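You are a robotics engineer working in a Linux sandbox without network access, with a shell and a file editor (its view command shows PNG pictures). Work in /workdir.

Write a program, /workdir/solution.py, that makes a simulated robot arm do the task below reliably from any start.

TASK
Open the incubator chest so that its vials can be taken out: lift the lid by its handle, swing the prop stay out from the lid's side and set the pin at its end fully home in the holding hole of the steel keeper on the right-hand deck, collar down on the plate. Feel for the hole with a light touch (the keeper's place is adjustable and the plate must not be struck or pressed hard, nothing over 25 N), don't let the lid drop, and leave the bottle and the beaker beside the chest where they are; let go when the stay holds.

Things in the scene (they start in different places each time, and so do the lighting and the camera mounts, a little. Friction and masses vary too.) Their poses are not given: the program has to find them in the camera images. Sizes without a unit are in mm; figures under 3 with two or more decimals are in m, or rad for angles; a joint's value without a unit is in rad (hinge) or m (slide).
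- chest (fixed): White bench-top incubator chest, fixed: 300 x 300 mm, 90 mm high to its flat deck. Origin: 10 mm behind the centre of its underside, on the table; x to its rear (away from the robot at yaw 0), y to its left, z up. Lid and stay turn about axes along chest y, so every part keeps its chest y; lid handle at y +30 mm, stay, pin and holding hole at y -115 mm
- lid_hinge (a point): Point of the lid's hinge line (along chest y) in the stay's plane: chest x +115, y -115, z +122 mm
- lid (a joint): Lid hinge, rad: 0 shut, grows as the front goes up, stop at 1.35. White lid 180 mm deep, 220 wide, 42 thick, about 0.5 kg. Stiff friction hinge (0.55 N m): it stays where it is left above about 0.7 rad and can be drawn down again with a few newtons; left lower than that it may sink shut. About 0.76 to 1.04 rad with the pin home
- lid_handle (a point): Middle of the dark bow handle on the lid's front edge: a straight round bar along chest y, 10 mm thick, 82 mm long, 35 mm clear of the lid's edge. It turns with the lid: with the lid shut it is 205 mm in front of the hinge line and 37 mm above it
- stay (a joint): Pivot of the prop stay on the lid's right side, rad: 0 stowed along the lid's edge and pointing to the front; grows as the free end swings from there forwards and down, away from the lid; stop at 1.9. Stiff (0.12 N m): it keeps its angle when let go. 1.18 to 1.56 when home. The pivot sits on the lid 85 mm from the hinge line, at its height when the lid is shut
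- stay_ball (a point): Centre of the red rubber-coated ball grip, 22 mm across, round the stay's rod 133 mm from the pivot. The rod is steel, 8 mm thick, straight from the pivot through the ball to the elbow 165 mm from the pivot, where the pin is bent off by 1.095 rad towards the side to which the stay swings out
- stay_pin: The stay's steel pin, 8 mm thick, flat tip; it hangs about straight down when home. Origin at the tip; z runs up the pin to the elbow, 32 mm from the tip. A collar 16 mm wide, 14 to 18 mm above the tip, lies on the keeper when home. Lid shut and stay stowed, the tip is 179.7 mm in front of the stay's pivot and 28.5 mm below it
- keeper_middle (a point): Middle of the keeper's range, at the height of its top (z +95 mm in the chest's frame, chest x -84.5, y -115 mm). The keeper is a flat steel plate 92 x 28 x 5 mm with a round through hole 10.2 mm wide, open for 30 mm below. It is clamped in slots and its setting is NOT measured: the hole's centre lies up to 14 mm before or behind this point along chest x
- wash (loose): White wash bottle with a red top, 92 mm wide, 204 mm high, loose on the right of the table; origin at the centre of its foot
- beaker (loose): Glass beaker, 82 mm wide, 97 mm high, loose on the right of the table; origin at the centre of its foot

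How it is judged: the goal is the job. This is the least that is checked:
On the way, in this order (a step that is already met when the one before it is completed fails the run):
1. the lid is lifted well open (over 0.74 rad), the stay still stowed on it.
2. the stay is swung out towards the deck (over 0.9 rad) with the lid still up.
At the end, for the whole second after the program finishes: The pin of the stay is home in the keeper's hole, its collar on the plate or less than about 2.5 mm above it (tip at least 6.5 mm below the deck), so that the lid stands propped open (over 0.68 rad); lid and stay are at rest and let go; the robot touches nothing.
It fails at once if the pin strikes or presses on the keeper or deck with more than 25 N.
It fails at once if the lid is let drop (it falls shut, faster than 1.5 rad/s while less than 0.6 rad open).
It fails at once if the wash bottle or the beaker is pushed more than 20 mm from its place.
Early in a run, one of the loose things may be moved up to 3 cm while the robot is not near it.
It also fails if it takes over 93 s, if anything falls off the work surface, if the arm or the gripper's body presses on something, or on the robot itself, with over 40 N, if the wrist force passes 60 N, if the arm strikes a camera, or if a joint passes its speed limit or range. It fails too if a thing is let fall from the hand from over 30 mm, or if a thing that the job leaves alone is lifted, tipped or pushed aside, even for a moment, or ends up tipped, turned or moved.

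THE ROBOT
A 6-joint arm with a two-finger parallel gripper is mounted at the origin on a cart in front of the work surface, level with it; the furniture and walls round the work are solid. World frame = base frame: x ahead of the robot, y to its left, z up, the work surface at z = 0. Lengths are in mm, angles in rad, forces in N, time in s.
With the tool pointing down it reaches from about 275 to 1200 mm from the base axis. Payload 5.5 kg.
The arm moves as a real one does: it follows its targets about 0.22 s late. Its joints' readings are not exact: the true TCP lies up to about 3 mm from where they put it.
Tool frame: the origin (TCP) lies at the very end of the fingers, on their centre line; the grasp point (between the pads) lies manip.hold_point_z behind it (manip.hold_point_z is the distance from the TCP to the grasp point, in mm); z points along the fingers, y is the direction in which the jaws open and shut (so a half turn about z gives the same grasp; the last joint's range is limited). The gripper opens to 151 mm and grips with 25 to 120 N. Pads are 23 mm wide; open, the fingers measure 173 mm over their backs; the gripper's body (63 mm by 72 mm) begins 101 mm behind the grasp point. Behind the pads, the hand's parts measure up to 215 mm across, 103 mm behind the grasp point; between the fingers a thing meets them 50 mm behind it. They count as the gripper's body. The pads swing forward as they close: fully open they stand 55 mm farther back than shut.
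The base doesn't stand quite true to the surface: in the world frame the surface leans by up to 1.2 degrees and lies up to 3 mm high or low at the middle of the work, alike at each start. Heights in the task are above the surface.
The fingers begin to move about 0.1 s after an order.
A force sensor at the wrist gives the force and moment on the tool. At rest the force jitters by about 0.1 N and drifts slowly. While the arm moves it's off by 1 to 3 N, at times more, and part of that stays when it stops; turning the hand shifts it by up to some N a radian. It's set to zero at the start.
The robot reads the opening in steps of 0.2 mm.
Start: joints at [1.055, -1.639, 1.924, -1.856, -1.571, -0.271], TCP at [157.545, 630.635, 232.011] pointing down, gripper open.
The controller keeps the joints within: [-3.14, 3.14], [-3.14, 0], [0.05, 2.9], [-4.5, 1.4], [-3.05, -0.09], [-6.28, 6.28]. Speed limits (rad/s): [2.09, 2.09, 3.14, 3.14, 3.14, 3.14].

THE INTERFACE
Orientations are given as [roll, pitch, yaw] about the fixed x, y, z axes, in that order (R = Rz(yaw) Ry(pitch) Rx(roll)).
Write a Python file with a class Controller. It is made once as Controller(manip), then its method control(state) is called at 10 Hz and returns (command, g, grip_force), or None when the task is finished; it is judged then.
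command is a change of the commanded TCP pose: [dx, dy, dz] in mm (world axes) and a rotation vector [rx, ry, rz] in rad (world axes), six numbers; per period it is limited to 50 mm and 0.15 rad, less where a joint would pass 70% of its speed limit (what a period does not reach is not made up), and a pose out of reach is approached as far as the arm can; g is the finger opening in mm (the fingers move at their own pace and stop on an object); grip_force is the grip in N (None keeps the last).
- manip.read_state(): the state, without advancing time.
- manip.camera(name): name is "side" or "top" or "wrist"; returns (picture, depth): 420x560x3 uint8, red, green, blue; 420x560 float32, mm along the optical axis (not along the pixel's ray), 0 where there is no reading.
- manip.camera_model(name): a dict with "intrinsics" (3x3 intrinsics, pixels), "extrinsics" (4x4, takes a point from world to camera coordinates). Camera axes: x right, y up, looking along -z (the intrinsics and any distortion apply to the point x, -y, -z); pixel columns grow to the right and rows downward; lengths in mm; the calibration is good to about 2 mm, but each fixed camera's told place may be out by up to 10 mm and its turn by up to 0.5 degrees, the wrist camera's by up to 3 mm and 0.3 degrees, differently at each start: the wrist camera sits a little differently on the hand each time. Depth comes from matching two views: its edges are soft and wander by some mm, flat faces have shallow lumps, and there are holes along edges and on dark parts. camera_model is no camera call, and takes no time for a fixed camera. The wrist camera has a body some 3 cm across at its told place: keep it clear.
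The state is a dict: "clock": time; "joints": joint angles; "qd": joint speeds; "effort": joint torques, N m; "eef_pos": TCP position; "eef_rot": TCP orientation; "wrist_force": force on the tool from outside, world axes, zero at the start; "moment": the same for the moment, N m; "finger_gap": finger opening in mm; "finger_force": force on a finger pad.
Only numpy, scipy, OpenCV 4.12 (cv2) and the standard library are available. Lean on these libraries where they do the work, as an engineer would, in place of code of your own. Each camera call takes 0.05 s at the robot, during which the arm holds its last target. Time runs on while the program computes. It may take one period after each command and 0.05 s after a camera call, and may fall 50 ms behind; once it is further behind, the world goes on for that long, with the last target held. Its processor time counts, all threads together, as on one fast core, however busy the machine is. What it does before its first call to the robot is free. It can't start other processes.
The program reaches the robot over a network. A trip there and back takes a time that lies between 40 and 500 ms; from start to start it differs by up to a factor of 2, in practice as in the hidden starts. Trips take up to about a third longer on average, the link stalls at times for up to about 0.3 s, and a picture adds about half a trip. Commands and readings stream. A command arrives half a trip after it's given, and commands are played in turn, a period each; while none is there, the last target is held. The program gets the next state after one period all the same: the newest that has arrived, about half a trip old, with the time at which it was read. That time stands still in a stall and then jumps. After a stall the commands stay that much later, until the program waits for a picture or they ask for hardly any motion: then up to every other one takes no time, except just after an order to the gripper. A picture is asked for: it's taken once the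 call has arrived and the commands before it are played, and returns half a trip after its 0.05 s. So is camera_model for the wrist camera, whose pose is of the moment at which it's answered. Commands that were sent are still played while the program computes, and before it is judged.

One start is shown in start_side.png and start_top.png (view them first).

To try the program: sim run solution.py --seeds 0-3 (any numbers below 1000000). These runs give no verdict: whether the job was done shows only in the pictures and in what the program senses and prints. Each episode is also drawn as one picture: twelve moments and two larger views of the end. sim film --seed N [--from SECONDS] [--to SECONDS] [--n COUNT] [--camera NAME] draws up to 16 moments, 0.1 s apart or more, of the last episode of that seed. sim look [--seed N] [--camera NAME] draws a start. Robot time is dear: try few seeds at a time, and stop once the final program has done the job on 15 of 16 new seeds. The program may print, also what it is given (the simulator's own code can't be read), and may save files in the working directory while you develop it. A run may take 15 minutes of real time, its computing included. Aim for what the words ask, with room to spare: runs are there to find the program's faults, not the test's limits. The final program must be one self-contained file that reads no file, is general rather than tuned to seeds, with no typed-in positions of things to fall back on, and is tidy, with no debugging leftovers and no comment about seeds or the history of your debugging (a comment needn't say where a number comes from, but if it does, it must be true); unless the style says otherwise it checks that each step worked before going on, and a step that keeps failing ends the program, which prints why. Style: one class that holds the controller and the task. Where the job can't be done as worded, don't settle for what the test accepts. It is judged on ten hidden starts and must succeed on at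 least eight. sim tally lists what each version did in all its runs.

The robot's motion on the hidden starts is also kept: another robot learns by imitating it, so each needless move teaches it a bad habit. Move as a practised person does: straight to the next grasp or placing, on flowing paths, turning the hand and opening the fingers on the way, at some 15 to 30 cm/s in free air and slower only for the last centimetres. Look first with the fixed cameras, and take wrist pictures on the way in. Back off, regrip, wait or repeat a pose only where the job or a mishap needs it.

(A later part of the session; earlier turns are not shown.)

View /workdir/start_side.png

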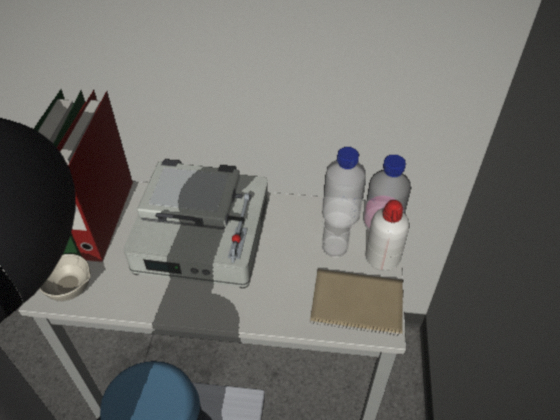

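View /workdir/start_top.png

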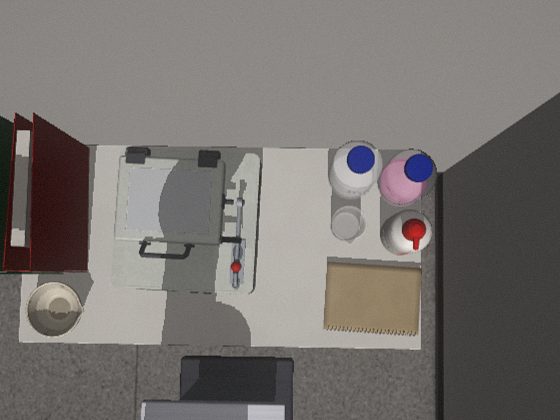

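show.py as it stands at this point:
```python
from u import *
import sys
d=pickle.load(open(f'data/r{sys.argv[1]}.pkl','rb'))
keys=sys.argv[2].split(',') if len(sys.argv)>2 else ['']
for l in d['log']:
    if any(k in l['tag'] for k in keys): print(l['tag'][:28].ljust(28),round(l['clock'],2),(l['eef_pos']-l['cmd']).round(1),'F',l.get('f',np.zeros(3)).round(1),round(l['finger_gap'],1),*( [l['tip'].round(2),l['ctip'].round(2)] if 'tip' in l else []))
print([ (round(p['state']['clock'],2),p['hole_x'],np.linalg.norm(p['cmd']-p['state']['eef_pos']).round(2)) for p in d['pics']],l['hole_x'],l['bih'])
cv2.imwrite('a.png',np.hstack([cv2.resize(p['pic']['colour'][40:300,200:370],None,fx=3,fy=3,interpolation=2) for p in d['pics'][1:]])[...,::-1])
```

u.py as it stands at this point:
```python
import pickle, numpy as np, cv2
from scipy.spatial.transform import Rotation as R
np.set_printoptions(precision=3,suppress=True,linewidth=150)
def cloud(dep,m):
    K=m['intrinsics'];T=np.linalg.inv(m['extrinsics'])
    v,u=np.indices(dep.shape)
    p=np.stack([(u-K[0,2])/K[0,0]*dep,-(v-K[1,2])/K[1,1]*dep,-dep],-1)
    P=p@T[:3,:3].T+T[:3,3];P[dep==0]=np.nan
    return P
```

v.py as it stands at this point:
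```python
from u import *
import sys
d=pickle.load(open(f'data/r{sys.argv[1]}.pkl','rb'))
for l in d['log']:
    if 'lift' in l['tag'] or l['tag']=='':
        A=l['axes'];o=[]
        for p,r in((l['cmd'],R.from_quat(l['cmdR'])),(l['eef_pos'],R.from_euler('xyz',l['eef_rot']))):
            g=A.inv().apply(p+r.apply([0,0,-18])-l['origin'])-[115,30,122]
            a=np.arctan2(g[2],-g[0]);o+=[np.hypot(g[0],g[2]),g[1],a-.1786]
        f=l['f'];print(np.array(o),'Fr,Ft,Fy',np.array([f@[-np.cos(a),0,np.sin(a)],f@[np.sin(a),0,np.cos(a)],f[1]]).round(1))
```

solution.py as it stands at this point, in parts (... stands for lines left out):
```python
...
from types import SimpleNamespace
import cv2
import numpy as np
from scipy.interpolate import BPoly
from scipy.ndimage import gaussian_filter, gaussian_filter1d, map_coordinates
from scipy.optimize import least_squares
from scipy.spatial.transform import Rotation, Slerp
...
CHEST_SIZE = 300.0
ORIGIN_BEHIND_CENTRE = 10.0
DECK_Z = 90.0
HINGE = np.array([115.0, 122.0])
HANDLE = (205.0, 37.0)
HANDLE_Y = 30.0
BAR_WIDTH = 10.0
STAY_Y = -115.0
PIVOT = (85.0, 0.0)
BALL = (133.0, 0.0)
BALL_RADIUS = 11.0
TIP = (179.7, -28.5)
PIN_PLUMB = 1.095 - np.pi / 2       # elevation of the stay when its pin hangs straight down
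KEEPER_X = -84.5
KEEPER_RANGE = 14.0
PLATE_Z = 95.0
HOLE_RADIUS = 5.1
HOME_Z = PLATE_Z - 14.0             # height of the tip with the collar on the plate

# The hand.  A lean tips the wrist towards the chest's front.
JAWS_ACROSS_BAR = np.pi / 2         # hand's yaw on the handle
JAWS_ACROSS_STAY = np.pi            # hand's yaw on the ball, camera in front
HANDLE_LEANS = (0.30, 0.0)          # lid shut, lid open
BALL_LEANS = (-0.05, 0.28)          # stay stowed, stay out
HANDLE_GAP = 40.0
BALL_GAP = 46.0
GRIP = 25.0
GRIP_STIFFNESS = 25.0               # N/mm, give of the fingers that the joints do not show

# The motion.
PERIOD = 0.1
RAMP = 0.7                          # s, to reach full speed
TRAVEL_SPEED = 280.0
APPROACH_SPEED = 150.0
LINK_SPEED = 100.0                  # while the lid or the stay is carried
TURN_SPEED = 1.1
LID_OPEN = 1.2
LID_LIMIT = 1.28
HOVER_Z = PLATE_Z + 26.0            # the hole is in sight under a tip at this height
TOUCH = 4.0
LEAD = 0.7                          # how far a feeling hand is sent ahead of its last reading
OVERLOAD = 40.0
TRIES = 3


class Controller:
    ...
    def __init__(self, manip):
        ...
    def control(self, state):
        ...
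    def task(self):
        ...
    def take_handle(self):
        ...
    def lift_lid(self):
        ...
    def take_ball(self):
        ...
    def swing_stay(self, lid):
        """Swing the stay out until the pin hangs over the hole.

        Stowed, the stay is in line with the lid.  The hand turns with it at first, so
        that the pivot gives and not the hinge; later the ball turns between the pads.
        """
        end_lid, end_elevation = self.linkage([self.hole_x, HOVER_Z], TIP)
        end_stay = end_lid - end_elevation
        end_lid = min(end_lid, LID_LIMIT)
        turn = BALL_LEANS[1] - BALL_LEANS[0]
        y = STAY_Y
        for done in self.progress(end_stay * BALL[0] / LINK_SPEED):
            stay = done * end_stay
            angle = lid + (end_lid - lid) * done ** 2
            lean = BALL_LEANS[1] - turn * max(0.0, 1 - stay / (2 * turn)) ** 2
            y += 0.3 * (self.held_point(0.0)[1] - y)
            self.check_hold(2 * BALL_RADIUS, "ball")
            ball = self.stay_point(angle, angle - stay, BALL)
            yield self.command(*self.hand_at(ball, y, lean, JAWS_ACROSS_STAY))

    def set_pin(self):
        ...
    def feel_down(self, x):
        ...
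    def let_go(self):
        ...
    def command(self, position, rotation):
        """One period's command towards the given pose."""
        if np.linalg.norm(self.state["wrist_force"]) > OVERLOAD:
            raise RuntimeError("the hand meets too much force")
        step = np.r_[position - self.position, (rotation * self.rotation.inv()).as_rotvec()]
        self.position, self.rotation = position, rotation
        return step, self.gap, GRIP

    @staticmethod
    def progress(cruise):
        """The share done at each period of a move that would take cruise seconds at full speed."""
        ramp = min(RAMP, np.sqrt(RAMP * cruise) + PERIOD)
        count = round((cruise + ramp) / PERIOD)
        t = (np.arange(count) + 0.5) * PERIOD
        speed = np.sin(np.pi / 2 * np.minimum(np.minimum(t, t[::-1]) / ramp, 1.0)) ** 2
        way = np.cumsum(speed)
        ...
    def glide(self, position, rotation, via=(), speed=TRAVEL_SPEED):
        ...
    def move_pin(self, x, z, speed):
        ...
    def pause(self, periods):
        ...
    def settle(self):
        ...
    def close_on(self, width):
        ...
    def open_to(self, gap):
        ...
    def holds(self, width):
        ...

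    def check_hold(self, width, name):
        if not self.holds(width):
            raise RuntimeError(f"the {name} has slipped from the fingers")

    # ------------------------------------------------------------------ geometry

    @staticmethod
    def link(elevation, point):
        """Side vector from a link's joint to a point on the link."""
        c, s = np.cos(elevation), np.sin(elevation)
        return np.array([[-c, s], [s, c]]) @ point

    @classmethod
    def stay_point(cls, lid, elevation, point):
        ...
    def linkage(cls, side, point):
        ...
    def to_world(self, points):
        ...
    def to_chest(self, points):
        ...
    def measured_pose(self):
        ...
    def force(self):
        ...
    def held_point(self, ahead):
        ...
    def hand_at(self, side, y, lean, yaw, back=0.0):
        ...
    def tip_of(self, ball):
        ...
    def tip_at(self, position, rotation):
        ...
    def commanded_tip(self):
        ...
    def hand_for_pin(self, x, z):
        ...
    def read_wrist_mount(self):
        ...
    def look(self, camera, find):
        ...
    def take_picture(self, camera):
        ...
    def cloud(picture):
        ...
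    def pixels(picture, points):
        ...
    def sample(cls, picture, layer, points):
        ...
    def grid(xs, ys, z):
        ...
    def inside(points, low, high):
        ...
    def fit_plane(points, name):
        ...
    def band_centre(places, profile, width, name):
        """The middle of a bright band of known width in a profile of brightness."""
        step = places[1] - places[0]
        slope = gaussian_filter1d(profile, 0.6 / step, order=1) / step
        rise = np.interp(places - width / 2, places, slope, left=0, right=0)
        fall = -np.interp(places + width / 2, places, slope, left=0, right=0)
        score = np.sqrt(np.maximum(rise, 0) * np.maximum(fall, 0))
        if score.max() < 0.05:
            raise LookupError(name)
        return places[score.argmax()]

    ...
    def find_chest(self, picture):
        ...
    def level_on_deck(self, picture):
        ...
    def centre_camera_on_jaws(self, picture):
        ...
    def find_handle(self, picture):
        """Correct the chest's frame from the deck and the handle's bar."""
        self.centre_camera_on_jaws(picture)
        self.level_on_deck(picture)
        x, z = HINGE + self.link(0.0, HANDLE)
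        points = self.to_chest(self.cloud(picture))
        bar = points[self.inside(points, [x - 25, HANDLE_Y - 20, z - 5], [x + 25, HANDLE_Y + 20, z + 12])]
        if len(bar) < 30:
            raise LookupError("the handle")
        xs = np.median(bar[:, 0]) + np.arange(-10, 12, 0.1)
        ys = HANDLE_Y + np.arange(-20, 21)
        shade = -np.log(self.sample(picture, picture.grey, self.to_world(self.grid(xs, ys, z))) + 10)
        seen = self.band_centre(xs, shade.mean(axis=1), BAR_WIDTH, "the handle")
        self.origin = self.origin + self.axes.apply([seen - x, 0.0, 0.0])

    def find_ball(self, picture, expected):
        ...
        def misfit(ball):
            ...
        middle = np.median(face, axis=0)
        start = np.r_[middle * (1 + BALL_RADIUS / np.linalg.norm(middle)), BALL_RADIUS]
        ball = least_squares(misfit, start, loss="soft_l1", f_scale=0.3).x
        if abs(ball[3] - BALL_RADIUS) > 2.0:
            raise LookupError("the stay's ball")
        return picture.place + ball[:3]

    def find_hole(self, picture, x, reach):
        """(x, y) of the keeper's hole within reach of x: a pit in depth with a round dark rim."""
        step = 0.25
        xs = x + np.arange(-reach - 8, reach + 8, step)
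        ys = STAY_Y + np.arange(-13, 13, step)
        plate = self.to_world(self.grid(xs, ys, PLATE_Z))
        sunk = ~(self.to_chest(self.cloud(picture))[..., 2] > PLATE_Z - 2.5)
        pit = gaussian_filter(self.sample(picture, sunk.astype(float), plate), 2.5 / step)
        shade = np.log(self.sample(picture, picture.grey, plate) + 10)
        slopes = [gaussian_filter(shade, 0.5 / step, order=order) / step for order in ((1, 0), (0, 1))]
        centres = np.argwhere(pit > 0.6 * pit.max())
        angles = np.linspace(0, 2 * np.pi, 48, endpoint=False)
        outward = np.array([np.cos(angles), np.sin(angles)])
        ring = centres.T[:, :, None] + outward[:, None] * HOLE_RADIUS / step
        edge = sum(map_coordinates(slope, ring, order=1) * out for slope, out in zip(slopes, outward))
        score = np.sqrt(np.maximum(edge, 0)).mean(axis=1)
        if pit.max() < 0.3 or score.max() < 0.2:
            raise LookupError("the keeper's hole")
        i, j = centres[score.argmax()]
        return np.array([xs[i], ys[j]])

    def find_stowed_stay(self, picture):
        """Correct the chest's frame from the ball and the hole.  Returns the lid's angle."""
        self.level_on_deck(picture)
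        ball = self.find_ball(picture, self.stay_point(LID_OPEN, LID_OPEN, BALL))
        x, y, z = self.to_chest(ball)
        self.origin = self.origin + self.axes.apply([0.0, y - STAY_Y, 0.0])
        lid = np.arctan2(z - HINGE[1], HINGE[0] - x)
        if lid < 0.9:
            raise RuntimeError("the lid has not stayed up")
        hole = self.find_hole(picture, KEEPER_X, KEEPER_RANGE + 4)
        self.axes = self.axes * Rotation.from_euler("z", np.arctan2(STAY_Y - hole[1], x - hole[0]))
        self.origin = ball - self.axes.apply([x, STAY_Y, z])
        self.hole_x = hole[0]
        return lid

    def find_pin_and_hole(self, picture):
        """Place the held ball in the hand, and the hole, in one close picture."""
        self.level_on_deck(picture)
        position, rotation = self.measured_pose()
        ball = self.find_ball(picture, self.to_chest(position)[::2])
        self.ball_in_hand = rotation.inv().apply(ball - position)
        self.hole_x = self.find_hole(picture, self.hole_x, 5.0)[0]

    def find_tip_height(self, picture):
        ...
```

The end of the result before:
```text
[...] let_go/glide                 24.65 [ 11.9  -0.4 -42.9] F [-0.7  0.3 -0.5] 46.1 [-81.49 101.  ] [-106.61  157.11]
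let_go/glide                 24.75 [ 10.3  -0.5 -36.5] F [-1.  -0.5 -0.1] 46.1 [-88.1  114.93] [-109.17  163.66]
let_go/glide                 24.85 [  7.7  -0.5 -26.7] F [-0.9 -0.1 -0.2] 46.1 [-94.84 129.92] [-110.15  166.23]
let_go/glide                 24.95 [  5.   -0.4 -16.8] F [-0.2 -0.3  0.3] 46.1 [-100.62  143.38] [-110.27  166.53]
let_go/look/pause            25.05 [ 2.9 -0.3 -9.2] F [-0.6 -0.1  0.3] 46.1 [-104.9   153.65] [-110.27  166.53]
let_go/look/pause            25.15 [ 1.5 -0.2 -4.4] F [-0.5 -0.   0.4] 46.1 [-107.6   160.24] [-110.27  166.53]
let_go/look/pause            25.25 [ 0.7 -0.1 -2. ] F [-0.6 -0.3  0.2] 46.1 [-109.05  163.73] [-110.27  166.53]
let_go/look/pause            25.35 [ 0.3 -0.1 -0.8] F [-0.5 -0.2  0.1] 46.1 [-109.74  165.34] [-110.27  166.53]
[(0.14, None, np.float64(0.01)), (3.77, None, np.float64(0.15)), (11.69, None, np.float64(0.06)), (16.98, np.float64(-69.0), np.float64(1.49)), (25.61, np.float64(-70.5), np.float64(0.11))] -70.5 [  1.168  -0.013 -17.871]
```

```bash
cd /workdir; python3 show.py 15 close,lift,swing,set_pin/look,move_pin
```

View /workdir/a.png

View /workdir/pics/film_16_6.png

```text
take_handle/close_on/pause   4.97 [-1.9  0.1  5.8] F [ 0.1 -0.1 -0.2] 39.9
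take_handle/close_on/pause   5.07 [-0.9  0.1  2.7] F [ 0.  -0.1 -0.1] 39.9
take_handle/close_on/pause   5.17 [-0.4  0.   1.1] F [-0.1 -0.  -0.2] 39.9
take_handle/close_on/pause   5.27 [-0.2  0.   0.5] F [-0.3 -0.1 -0. ] 39.9
take_handle/close_on/pause   5.37 [-0.1  0.   0.2] F [-0.2 -0.   0. ] 32.3
take_handle/close_on/pause   5.47 [-0.   0.   0.1] F [-0.1  0.1  0.1] 16.3
lift_lid                     5.57 [ 0.2 -0.   0.2] F [-5.4  1.2  6.7] 8.1
lift_lid                     5.67 [ 0.  -0.  -0.9] F [-5.5  1.2  6.8] 8.1
lift_lid                     5.77 [-0.4  0.  -3.7] F [-4.6  1.   5.9] 7.9
lift_lid                     5.87 [-1.5  0.1 -8.5] F [ 1.  -0.4 -1.3] 7.9
lift_lid                     5.97 [ -3.2   0.3 -14.9] F [ 6.  -1.5 -6.8] 7.9
lift_lid                     6.07 [ -5.2   0.5 -21.3] F [ 5.9 -1.5 -6.9] 7.9
lift_lid                     6.16 [ -7.5   0.7 -27.3] F [ 5.3 -1.2 -7.6] 7.9
lift_lid                     6.27 [ -9.6   0.8 -30.6] F [ 3.5 -0.6 -7. ] 7.9
lift_lid                     6.37 [-11.7   0.9 -32.6] F [ 1.1 -0.1 -7.3] 7.9
lift_lid                     6.47 [-13.6   1.  -33.3] F [-1.3  0.3 -7. ] 7.9
lift_lid                     6.57 [-15.3   1.1 -33.2] F [-3.2  0.4 -5.8] 7.9
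lift_lid                     6.67 [-17.    1.2 -32.7] F [-5.3  1.1 -5.2] 7.9
lift_lid                     6.77 [-18.5   1.2 -31.9] F [-5.4  2.  -5.1] 7.9
lift_lid                     6.87 [-20.    1.3 -31. ] F [-6.   1.7 -3.4] 7.9
lift_lid                     6.97 [-21.4   1.3 -30. ] F [-7.2  2.1 -1.7] 7.9
lift_lid                     7.07 [-22.8   1.3 -28.9] F [-7.9  2.7 -2. ] 7.9
lift_lid                     7.17 [-24.1   1.4 -27.7] F [-7.6  2.1 -2. ] 7.9
lift_lid                     7.27 [-25.4   1.4 -26.5] F [-7.9  2.6 -1.9] 7.9
lift_lid                     7.37 [-26.5   1.4 -25.1] F [-7.9  2.3 -0.6] 7.9
lift_lid                     7.47 [-27.7   1.5 -23.8] F [-7.8  1.6 -0.7] 7.9
lift_lid                     7.57 [-28.7   1.5 -22.4] F [-8.6  1.4 -0.6] 7.9
lift_lid                     7.67 [-29.7   1.5 -20.9] F [-7.6  2.4  0.2] 7.9
lift_lid                     7.76 [-31.2   1.6 -19.9] F [-8.2  1.7  0.8] 7.9
lift_lid                     7.87 [-31.4   1.5 -17.8] F [-8.5  1.8  2. ] 7.9
lift_lid                     7.96 [-32.8   1.6 -16.7] F [-7.1  1.5  1.6] 7.9
lift_lid                     8.07 [-32.7   1.6 -14.6] F [-8.6  1.2  1.3] 7.9
lift_lid                     8.17 [-32.3   1.5 -12.6] F [-6.8  1.8  2. ] 7.9
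lift_lid                     8.27 [-30.1   1.4 -10.4] F [-6.5  1.6  1.4] 7.9
lift_lid                     8.37 [-25.9   1.2  -7.9] F [-6.9  0.9  2.4] 7.9
lift_lid                     8.47 [-20.2   0.9  -5.6] F [-6.2  1.4  2.2] 7.9
lift_lid                     8.57 [-14.    0.6  -3.6] F [-5.7  1.5  2.5] 7.9
lift_lid                     8.67 [-8.5  0.4 -2.1] F [-5.3  0.6  2.5] 7.9
lift_lid/pause               8.77 [-4.6  0.2 -1.1] F [-5.5  0.6  3.3] 7.9
lift_lid/open_to/pause       8.87 [-2.4  0.1 -0.6] F [-5.4  0.1  3.1] 7.9
lift_lid/open_to/pause       8.97 [-1.3  0.1 -0.3] F [-5.3  0.3  2.6] 7.9
take_ball/close_on/pause     12.96 [ 0.6 -0.5  6. ] F [-0.4 -0.5 -0.5] 46.1
take_ball/close_on/pause     13.06 [ 0.3 -0.2  2.8] F [-0.4 -0.5 -0.7] 46.1
take_ball/close_on/pause     13.16 [ 0.1 -0.1  1.2] F [-0.5 -0.2 -0.2] 46.1
take_ball/close_on/pause     13.26 [ 0.  -0.   0.5] F [-0.5 -0.4 -0.1] 46.1
take_ball/close_on/pause     13.36 [ 0.  -0.   0.2] F [-0.6 -0.5 -0. ] 38.4
take_ball/close_on/pause     13.46 [-0.  -0.   0.1] F [-0.6 -0.3 -0.1] 22.3
swing_stay                   13.56 [ 0.1 -0.1  0.3] F [-2.8 -0.6  3.9] 19.4
swing_stay                   13.66 [ 0.9 -0.1  0.7] F [-3.  -0.6  4.1] 19.4
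swing_stay                   13.76 [ 3.1 -0.2  1.8] F [-2.7 -0.5  4.3] 19.4
swing_stay                   13.86 [ 6.9 -0.4  3.8] F [-1.4 -0.4  4.7] 19.4
swing_stay                   13.96 [11.5 -0.7  6.6] F [-1.6  0.1  5. ] 19.4
swing_stay                   14.06 [16.2 -1.  10. ] F [-1.4  0.6  5.3] 19.4
swing_stay                   14.16 [20.  -1.2 13.6] F [-1.9  1.2  6.6] 19.4
swing_stay                   14.26 [22.2 -1.4 16.9] F [-2.7  0.5  6.9] 19.4
swing_stay                   14.36 [22.8 -1.4 19.6] F [-4.1  0.   7.7] 19.4
swing_stay                   14.45 [22.8 -1.5 22.3] F [-5.9  1.5  7.7] 19.4
swing_stay                   14.56 [21.2 -1.4 23.8] F [-7.6  0.1 10.1] 19.4
swing_stay                   14.66 [19.9 -1.4 25.6] F [-10.4  -0.4  11.8] 19.4
swing_stay                   14.76 [18.3 -1.3 27. ] F [-14.3   0.5  14. ] 19.4
swing_stay                   14.86 [16.5 -1.2 28.2] F [-17.3   0.3  14.3] 19.4
swing_stay                   14.96 [14.4 -1.1 29.1] F [-17.8  -0.1  12.4] 19.4
swing_stay                   15.06 [12.3 -1.  29.7] F [-16.2  -0.7  10.5] 19.4
swing_stay                   15.16 [10.1 -0.8 30.1] F [-14.9  -0.1   8.4] 19.4
swing_stay                   15.26 [ 7.8 -0.7 30.5] F [-14.3  -0.5   6.2] 19.4
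swing_stay                   15.36 [ 5.4 -0.5 30.7] F [-14.3  -1.    5.6] 19.4
swing_stay                   15.46 [ 3.1 -0.4 30.8] F [-14.1  -1.3   4.2] 19.4
swing_stay                   15.56 [ 0.8 -0.3 30.7] F [-13.4  -1.2   3.4] 19.4
swing_stay                   15.66 [-1.5 -0.1 30.6] F [-12.5  -1.1   2.5] 19.4
swing_stay                   15.76 [-3.8 -0.  30.2] F [-12.3  -2.    1.3] 19.4
swing_stay                   15.86 [-5.7  0.2 28.8] F [-11.8  -1.8   0.4] 19.4
swing_stay                   15.95 [-7.   0.2 26.7] F [-12.2  -1.6   0.2] 19.4
swing_stay                   16.06 [-7.2  0.3 21.6] F [-11.8  -1.7  -0.5] 19.4
swing_stay                   16.16 [-6.5  0.3 16.2] F [-11.5  -2.1  -1.3] 19.4
swing_stay                   16.26 [-5.1  0.3 10.6] F [-10.2  -2.3  -2.3] 19.4
swing_stay                   16.36 [-3.6  0.3  5.8] F [-10.5  -2.4  -2.4] 19.4
set_pin/look/pause           16.46 [-2.5  0.2  2.5] F [-10.3  -2.4  -2.5] 19.4
set_pin/look/pause           16.56 [-1.8  0.2  0.6] F [-10.1  -2.4  -2.6] 19.4
set_pin/look/pause           16.66 [-1.4  0.2 -0.3] F [-10.1  -2.5  -2.7] 19.4
set_pin/look/pause           16.76 [-1.2  0.2 -0.7] F [-10.2  -2.4  -2.6] 19.4
set_pin/move_pin/glide       16.98 [-1.1  0.2 -0.9] F [-10.4  -2.2  -2.6] 19.4 [-70.49 113.56] [-69.65 114.64]
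set_pin/move_pin/glide       17.05 [-0.9  0.2 -0.5] F [-10.3  -2.1  -2.5] 19.4 [-70.48 113.53] [-69.68 114.01]
set_pin/move_pin/glide       17.25 [-0.4  0.2  0.8] F [-10.2  -2.1  -2.5] 19.4 [-70.47 113.5 ] [-69.75 112.42]
set_pin/move_pin/glide       17.35 [0.3 0.1 3. ] F [-10.   -2.1  -2.6] 19.4 [-70.46 113.44] [-69.88 109.72]
set_pin/move_pin/glide       17.44 [ 1.3 -0.1  5.9] F [-8.9 -2.  -2. ] 19.4 [-70.41 113.25] [-70.06 106.03]
set_pin/move_pin/glide       17.55 [ 2.4 -0.2  8.5] F [-5.1 -1.4 -0.9] 19.4 [-70.21 112.59] [-70.24 102.37]
set_pin/move_pin/glide       17.65 [ 3.2 -0.3  9.8] F [0.3 0.1 1.3] 19.4 [-69.85 111.42] [-70.38  99.72]
set_pin/move_pin/glide       17.75 [ 3.5 -0.3  9.4] F [3.8 0.8 1.8] 19.4 [-69.59 109.32] [-70.46  98.18]
set_pin/move_pin/glide       17.85 [ 2.9 -0.3  7.4] F [5.1 0.9 1.4] 19.4 [-69.57 106.37] [-70.5   97.57]
set_pin/move_pin/glide       17.95 [ 2.1 -0.2  5. ] F [4.7 0.6 1.3] 19.4 [-69.73 103.42] [-70.5  97.5]
[(0.14, None, np.float64(0.01)), (3.77, None, np.float64(0.15)), (11.69, None, np.float64(0.06)), (16.98, np.float64(-69.0), np.float64(1.49)), (25.61, np.float64(-70.5), np.float64(0.11))] -70.5 [  1.168  -0.013 -17.871]
```

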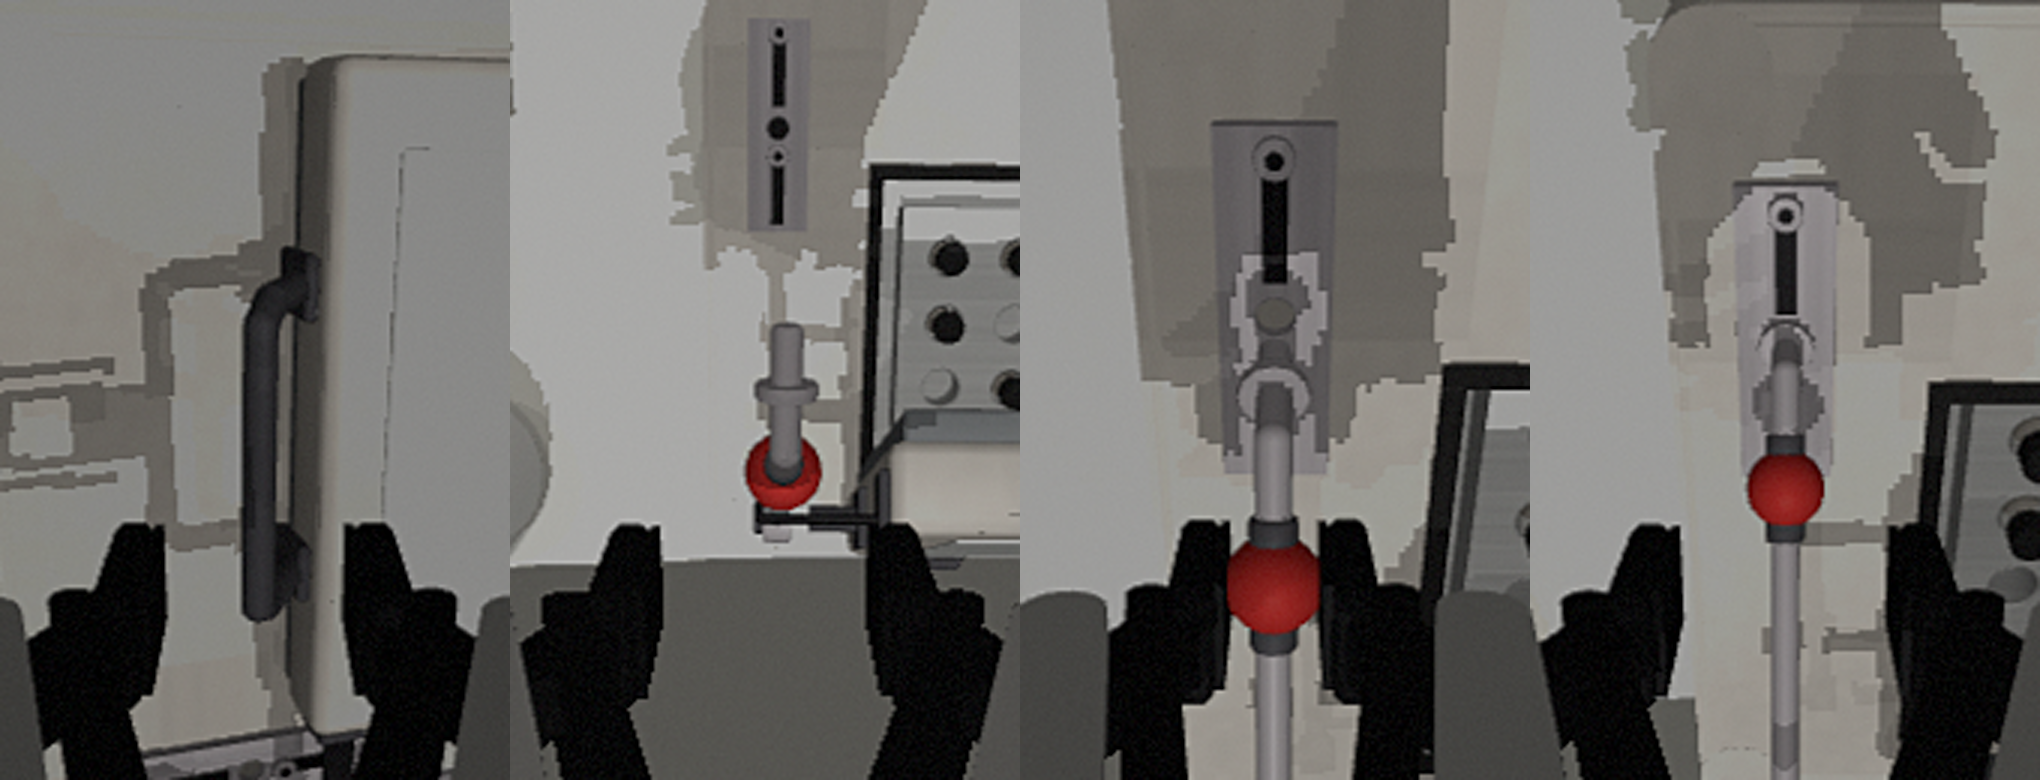

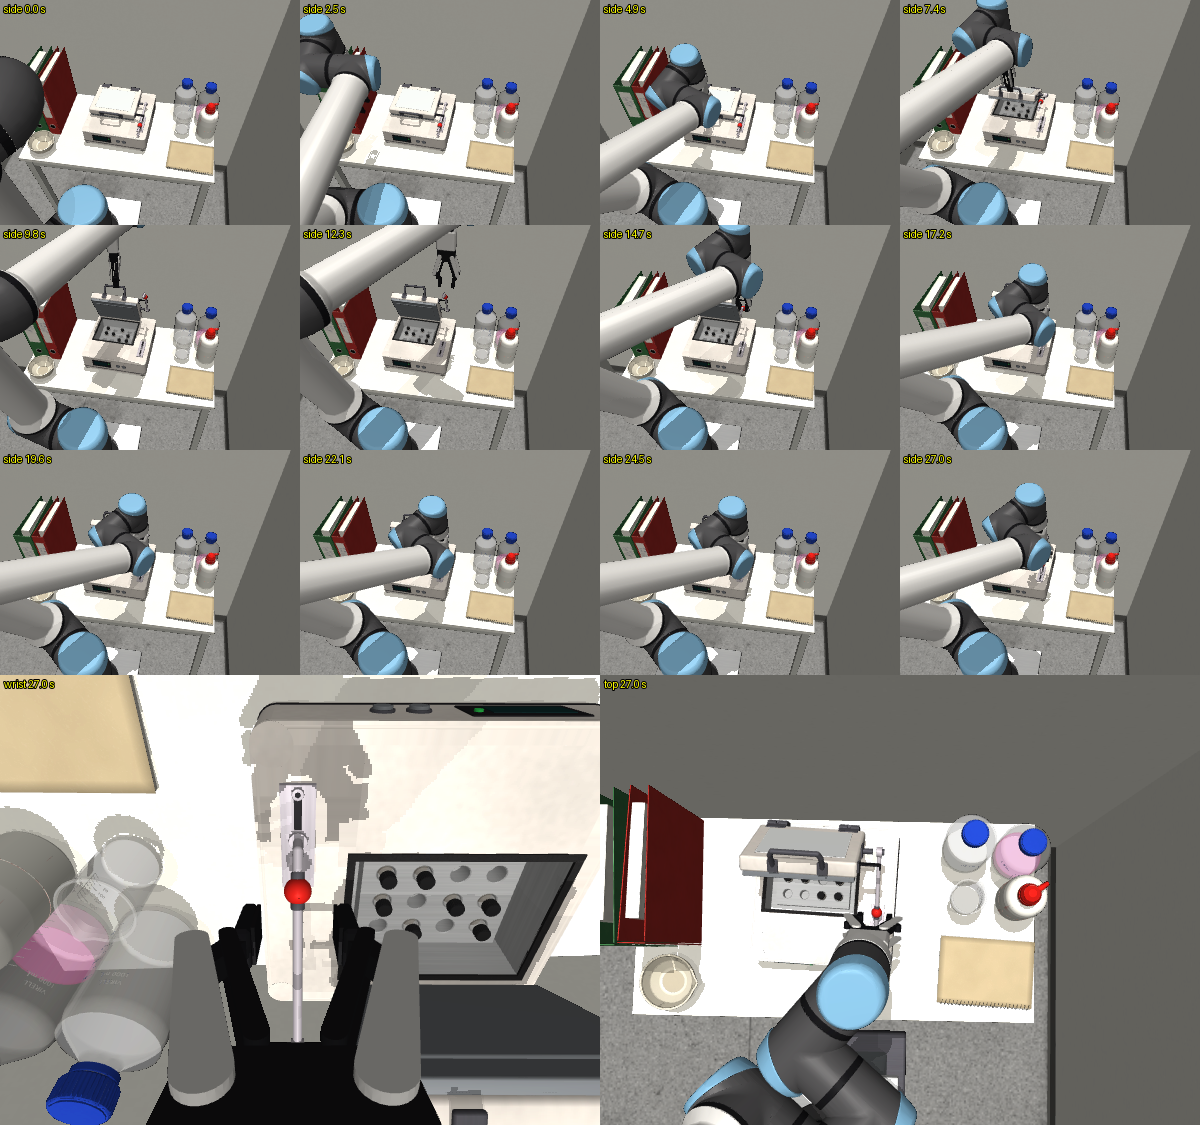

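```bash
cd /workdir; cat > ld.py <<'E'
from u import *
from types import SimpleNamespace
import solution as S
def load(n,k):
    d=pickle.load(open(f'data/r{n}.pkl','rb'));p=d['pics'][k];q=p['pic']
    c=S.Controller(SimpleNamespace(hold_point_z=18.))
    c.origin,c.axes,c.hole_x,c.state,c.camera_place=p['origin'],p['axes'],p['hole_x'],p['state'],p['camera_place']
    rows,cols=np.indices(q['depth'].shape)
    pic=SimpleNamespace(colour=q['colour'].astype(float),grey=q['colour'].mean(2),depth=q['depth'],place=q['place'].copy(),projection=q['projection'],rays=np.dstack([cols,rows,np.ones_like(rows)])@np.linalg.inv(q['projection']).T)
    return c,pic,d
E
cat > v.py <<'E'
from ld import *
import sys
rows=[]
for n in map(int,sys.argv[1:]):
    row=[]
    for k in (2,3):
        c,pic,d=load(n,k)
        (c.find_stowed_stay if k==2 else c.find_pin_and_hole)(pic)
        g=c.to_world(c.grid(c.hole_x+np.arange(-52,24,.2),-115+np.arange(-17,17,.2),95.))
        im=np.dstack([c.sample(pic,pic.colour[...,j],g) for j in range(3)]);im=np.clip(im*200/np.percentile(im,90),0,255).astype(np.uint8)
        z=c.to_chest(c.cloud(pic))[...,2]
        w=np.moveaxis(c.pixels(pic,g),-1,0).round().astype(int).clip(0,419);zz=z[w[0],w[1]]
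        h=cv2.applyColorMap(np.clip((np.nan_to_num(zz)-80)*12,0,255).astype(np.uint8),cv2.COLORMAP_TURBO)[...,::-1].copy();h[np.isnan(zz)]=255
        for I in(im,h):
            for a in np.linspace(0,6.28,12,endpoint=False): cv2.circle(I,(int(round(85+25.5*np.cos(a))),int(round(260+25.5*np.sin(a)))),0,(255,0,255),-1)
        row+=[im,h];print(n,k,c.hole_x)
    rows.append(np.hstack(row))
if len(rows)%2: rows.append(rows[0]*0)
cv2.imwrite('a.png',cv2.resize(np.vstack([np.hstack(rows[i:i+2]) for i in range(0,len(rows),2)]),None,fx=1.4,fy=1.4)[...,::-1])
E
python3 v.py 10 11 14 15
```

View /workdir/a.png

```text
10 2 -96.5
10 3 -95.75
11 2 -82.25
11 3 -82.0
14 2 -87.5
14 3 -88.75
15 2 -69.0
15 3 -70.5
```

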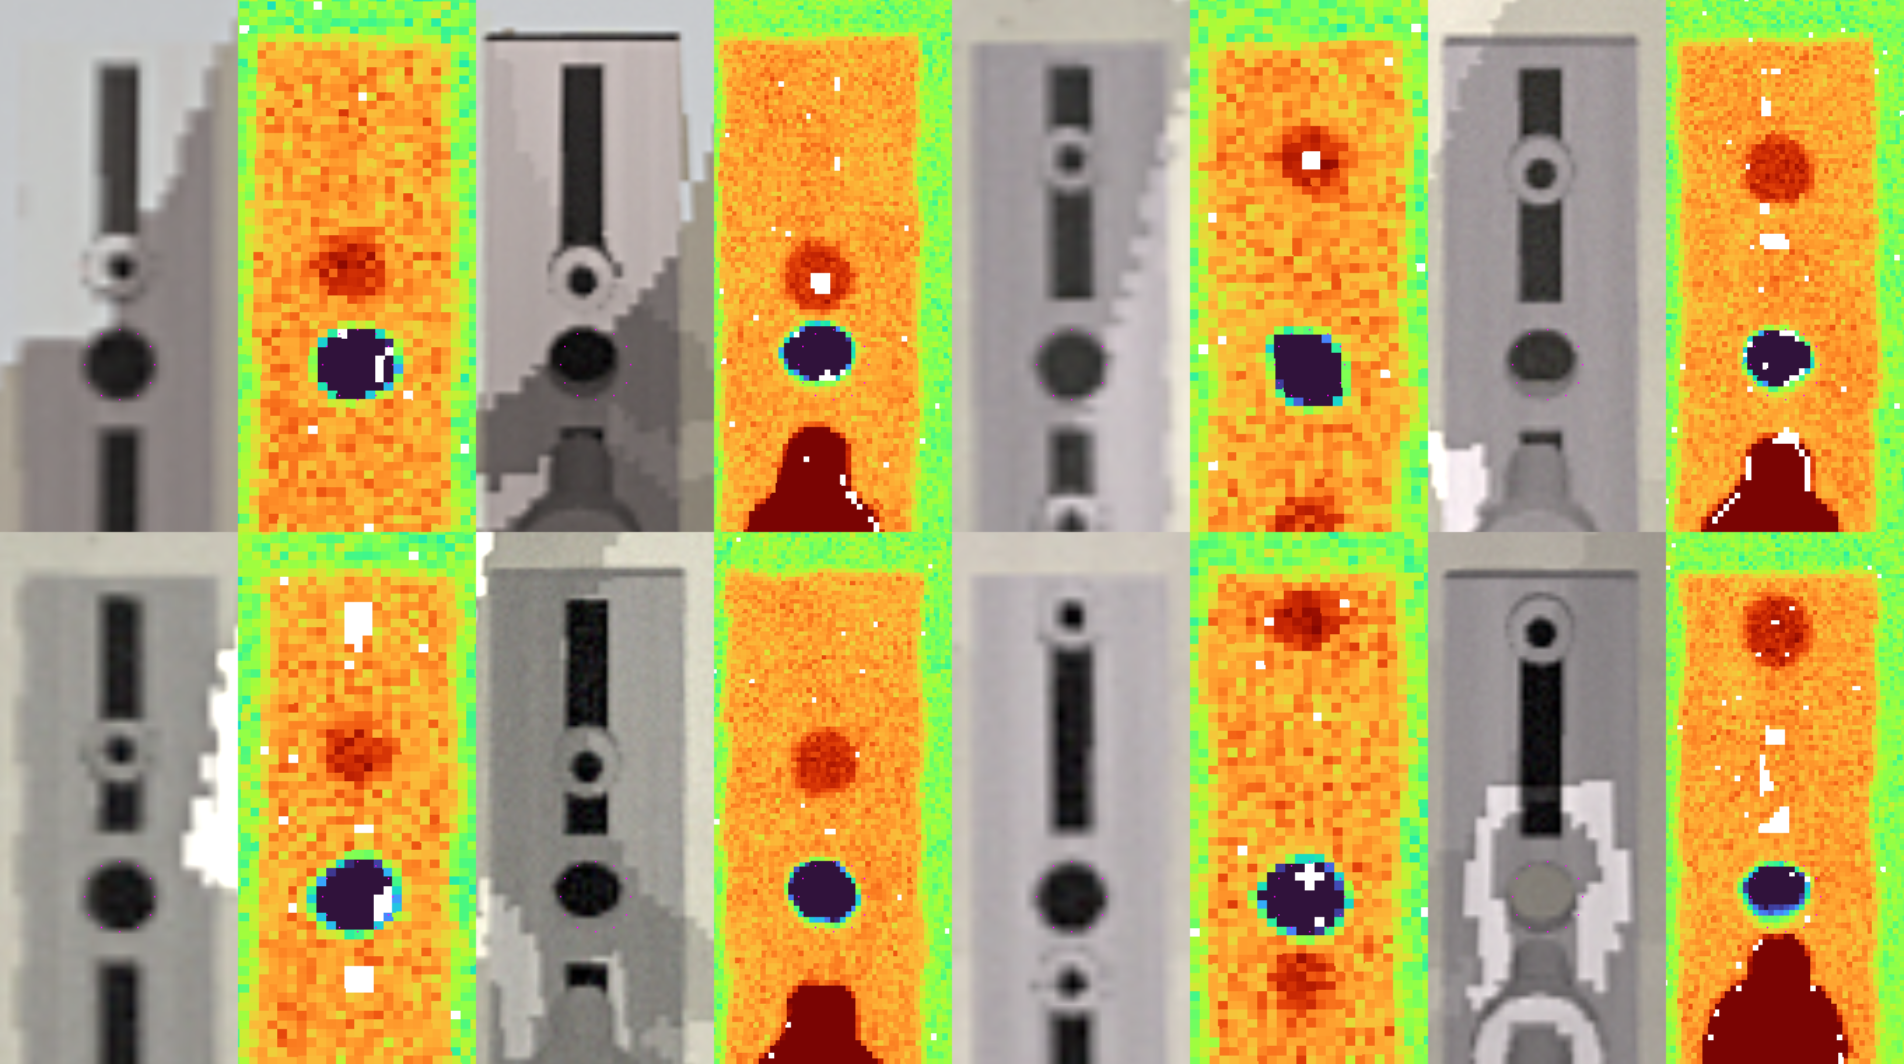

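```bash
cd /workdir; python3 - <<'E'
s=open('solution.py').read()
a=s.index('    def find_hole');b=s.index('    def find_stowed_stay')
s=s[:a]+'''    def find_hole(self, picture, x, reach):
        """(x, y) of the keeper's hole within reach of x.

        The hole is a pit in the depth picture.  Light may fall into it and hide its rim,
        so its exact place is taken from the dark slots before and behind it.
        """
        xs, ys = x + np.arange(-reach, reach, 0.5), STAY_Y + np.arange(-8, 8, 0.5)
        sunk = ~(self.to_chest(self.cloud(picture))[..., 2] > PLATE_Z - 2.5)
        pit = self.sample(picture, sunk.astype(float), self.to_world(self.grid(xs, ys, PLATE_Z)))
        pit = gaussian_filter(pit, 6.0, mode="constant")
        if pit.max() < 0.4:
            raise LookupError("the keeper's hole")
        i, j = np.unravel_index(pit.argmax(), pit.shape)
        x, y = xs[i], ys[j]

        near, far = SLOT_ENDS
        ys = y + np.arange(-7, 7, 0.1)
        across = self.shade(picture, x - np.arange(near, far), ys, PLATE_Z).mean(axis=0)
        y = self.band_centre(ys, across, SLOT_WIDTH, "the keeper's slot")
        xs = x + np.arange(-far - 6, near + 6, 0.1)
        slope = self.slope(xs, self.shade(picture, xs, y + np.linspace(-1.5, 1.5, 7), PLATE_Z).mean(axis=1))
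        centres = x + np.arange(-3, 3, 0.05)
        score = sum(np.maximum(sign * np.interp(centres + end, xs, slope), 0)
                    for end, sign in ((-far, 1), (-near, -1), (near, 1)))
        return np.array([centres[score.argmax()], y])

'''+s[b:]
s=s.replace('''        step = places[1] - places[0]
        slope = gaussian_filter1d(profile, 0.6 / step, order=1) / step
''','''        slope = cls.slope(places, profile)
''').replace('''    @staticmethod
    def band_centre(places, profile, width, name):
        """The middle of a bright band of known width in a profile of brightness."""''','''    @staticmethod
    def slope(places, profile):
        step = places[1] - places[0]
        return gaussian_filter1d(profile, 0.6 / step, order=1) / step

    @classmethod
    def band_centre(cls, places, profile, width, name):
        """The middle of a band of known width in which a profile is raised."""''')
s=s.replace('''    @staticmethod
    def grid(''','''    def shade(self, picture, xs, ys, z):
        """How dark the picture is on a level grid in the chest's frame."""
        return -np.log(self.sample(picture, picture.grey, self.to_world(self.grid(xs, ys, z))) + 10)

    @staticmethod
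    def grid(''')
s=s.replace('''        ys = HANDLE_Y + np.arange(-20, 21)
        shade = -np.log(self.sample(picture, picture.grey, self.to_world(self.grid(xs, ys, z))) + 10)
''','''        shade = self.shade(picture, xs, HANDLE_Y + np.arange(-20, 21), z)
''')
s=s.replace("HOLE_RADIUS = 5.1\n","SLOT_ENDS = (9.25, 42.75)           # from the hole's centre, as measured in wrist pictures\nSLOT_WIDTH = 5.5\n")
s=s.replace("KEEPER_RANGE + 4)","KEEPER_RANGE + 11)").replace("self.hole_x, 5.0)[0]","self.hole_x, 10.0)[0]")
s=s.replace("LID_OPEN = 1.2\nLID_LIMIT = 1.28\n","LID_OPEN = 1.29                     # so that the stay only has to draw the lid down\n").replace("min(end_lid, LID_LIMIT)","min(end_lid, lid)").replace("HANDLE_LEANS = (0.30, 0.0) ","HANDLE_LEANS = (0.35, 0.05)")
open('solution.py','w').write(s)
E
cat > v2.py <<'E'
from ld import *
import sys
out=[]
for n in map(int,sys.argv[1:]):
    c,pic,d=load(n,3);c.find_pin_and_hole(pic)
    p,r=c.measured_pose();b=c.to_chest(p+r.apply(c.ball_in_hand));lid,el=c.linkage(b[::2],S.BALL)
    tip=c.stay_point(lid,el,S.TIP);ax=(c.stay_point(lid,el,(165,0))-tip)/32;nr=np.array([ax[1],-ax[0]])
    Z=7;r0,c0=115,262
    im=np.clip(pic.colour[r0:r0+150,c0:c0+46]*200/np.percentile(pic.colour[r0:r0+80,c0:c0+46],90),0,255).astype(np.uint8);im=cv2.resize(im,None,fx=Z,fy=Z,interpolation=2)
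    def dot(P,col):
        v,u=c.pixels(pic,c.to_world(np.array(P)));cv2.circle(im,(int(round((u-c0+.5)*Z-.5)),int(round((v-r0+.5)*Z-.5))),1,col,-1)
    hy=c.find_hole(pic,c.hole_x,10)[1]
    for a in np.linspace(0,6.28,16,endpoint=False):
        for h,rad,col in((0,4,(255,255,0)),(14,8,(0,255,0)),(18,8,(0,255,255))):
            q=tip+h*ax+rad*np.cos(a)*nr
            if np.cos(a)<0.1 or h==18: dot([q[0],b[1]+rad*np.sin(a),q[1]],col)
        dot([c.hole_x+5.1*np.cos(a),hy+5.1*np.sin(a),95],(255,0,255))
    out.append(im);print(n,c.hole_x,hy,b,tip,c.ball_in_hand)
cv2.imwrite('b.png',np.hstack(out)[...,::-1])
E
sed -i 's/^LID_OPEN = 1.29 /LID_OPEN = 1.29 /' solution.py; python3 v.py 10 11 14 15; python3 v2.py 10 11 14 15
```

View /workdir/b.png

```text
10 2 -96.10000000000001
10 3 -96.20000000000002
11 2 -82.20000000000002
11 3 -81.65000000000002
14 2 -87.30000000000001
14 3 -88.30000000000001
15 2 -67.60000000000002
15 3 -70.10000000000001
10 -96.20000000000002 -116.90000000000002 [ -57.911 -116.836  160.66 ] [-95.809 121.202] [ -0.245  -0.087 -18.029]
11 -81.65000000000002 -115.90000000000002 [ -44.588 -115.91   161.699] [-80.916 120.791] [ -0.804   0.123 -17.242]
14 -88.30000000000001 -116.10000000000002 [ -48.969 -116.153  160.318] [-85.456 119.552] [ -0.972  -0.073 -16.9  ]
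15 -70.10000000000001 -115.90000000000003 [ -36.584 -115.844  156.495] [-70.493 113.561] [  1.168  -0.013 -17.871]
```

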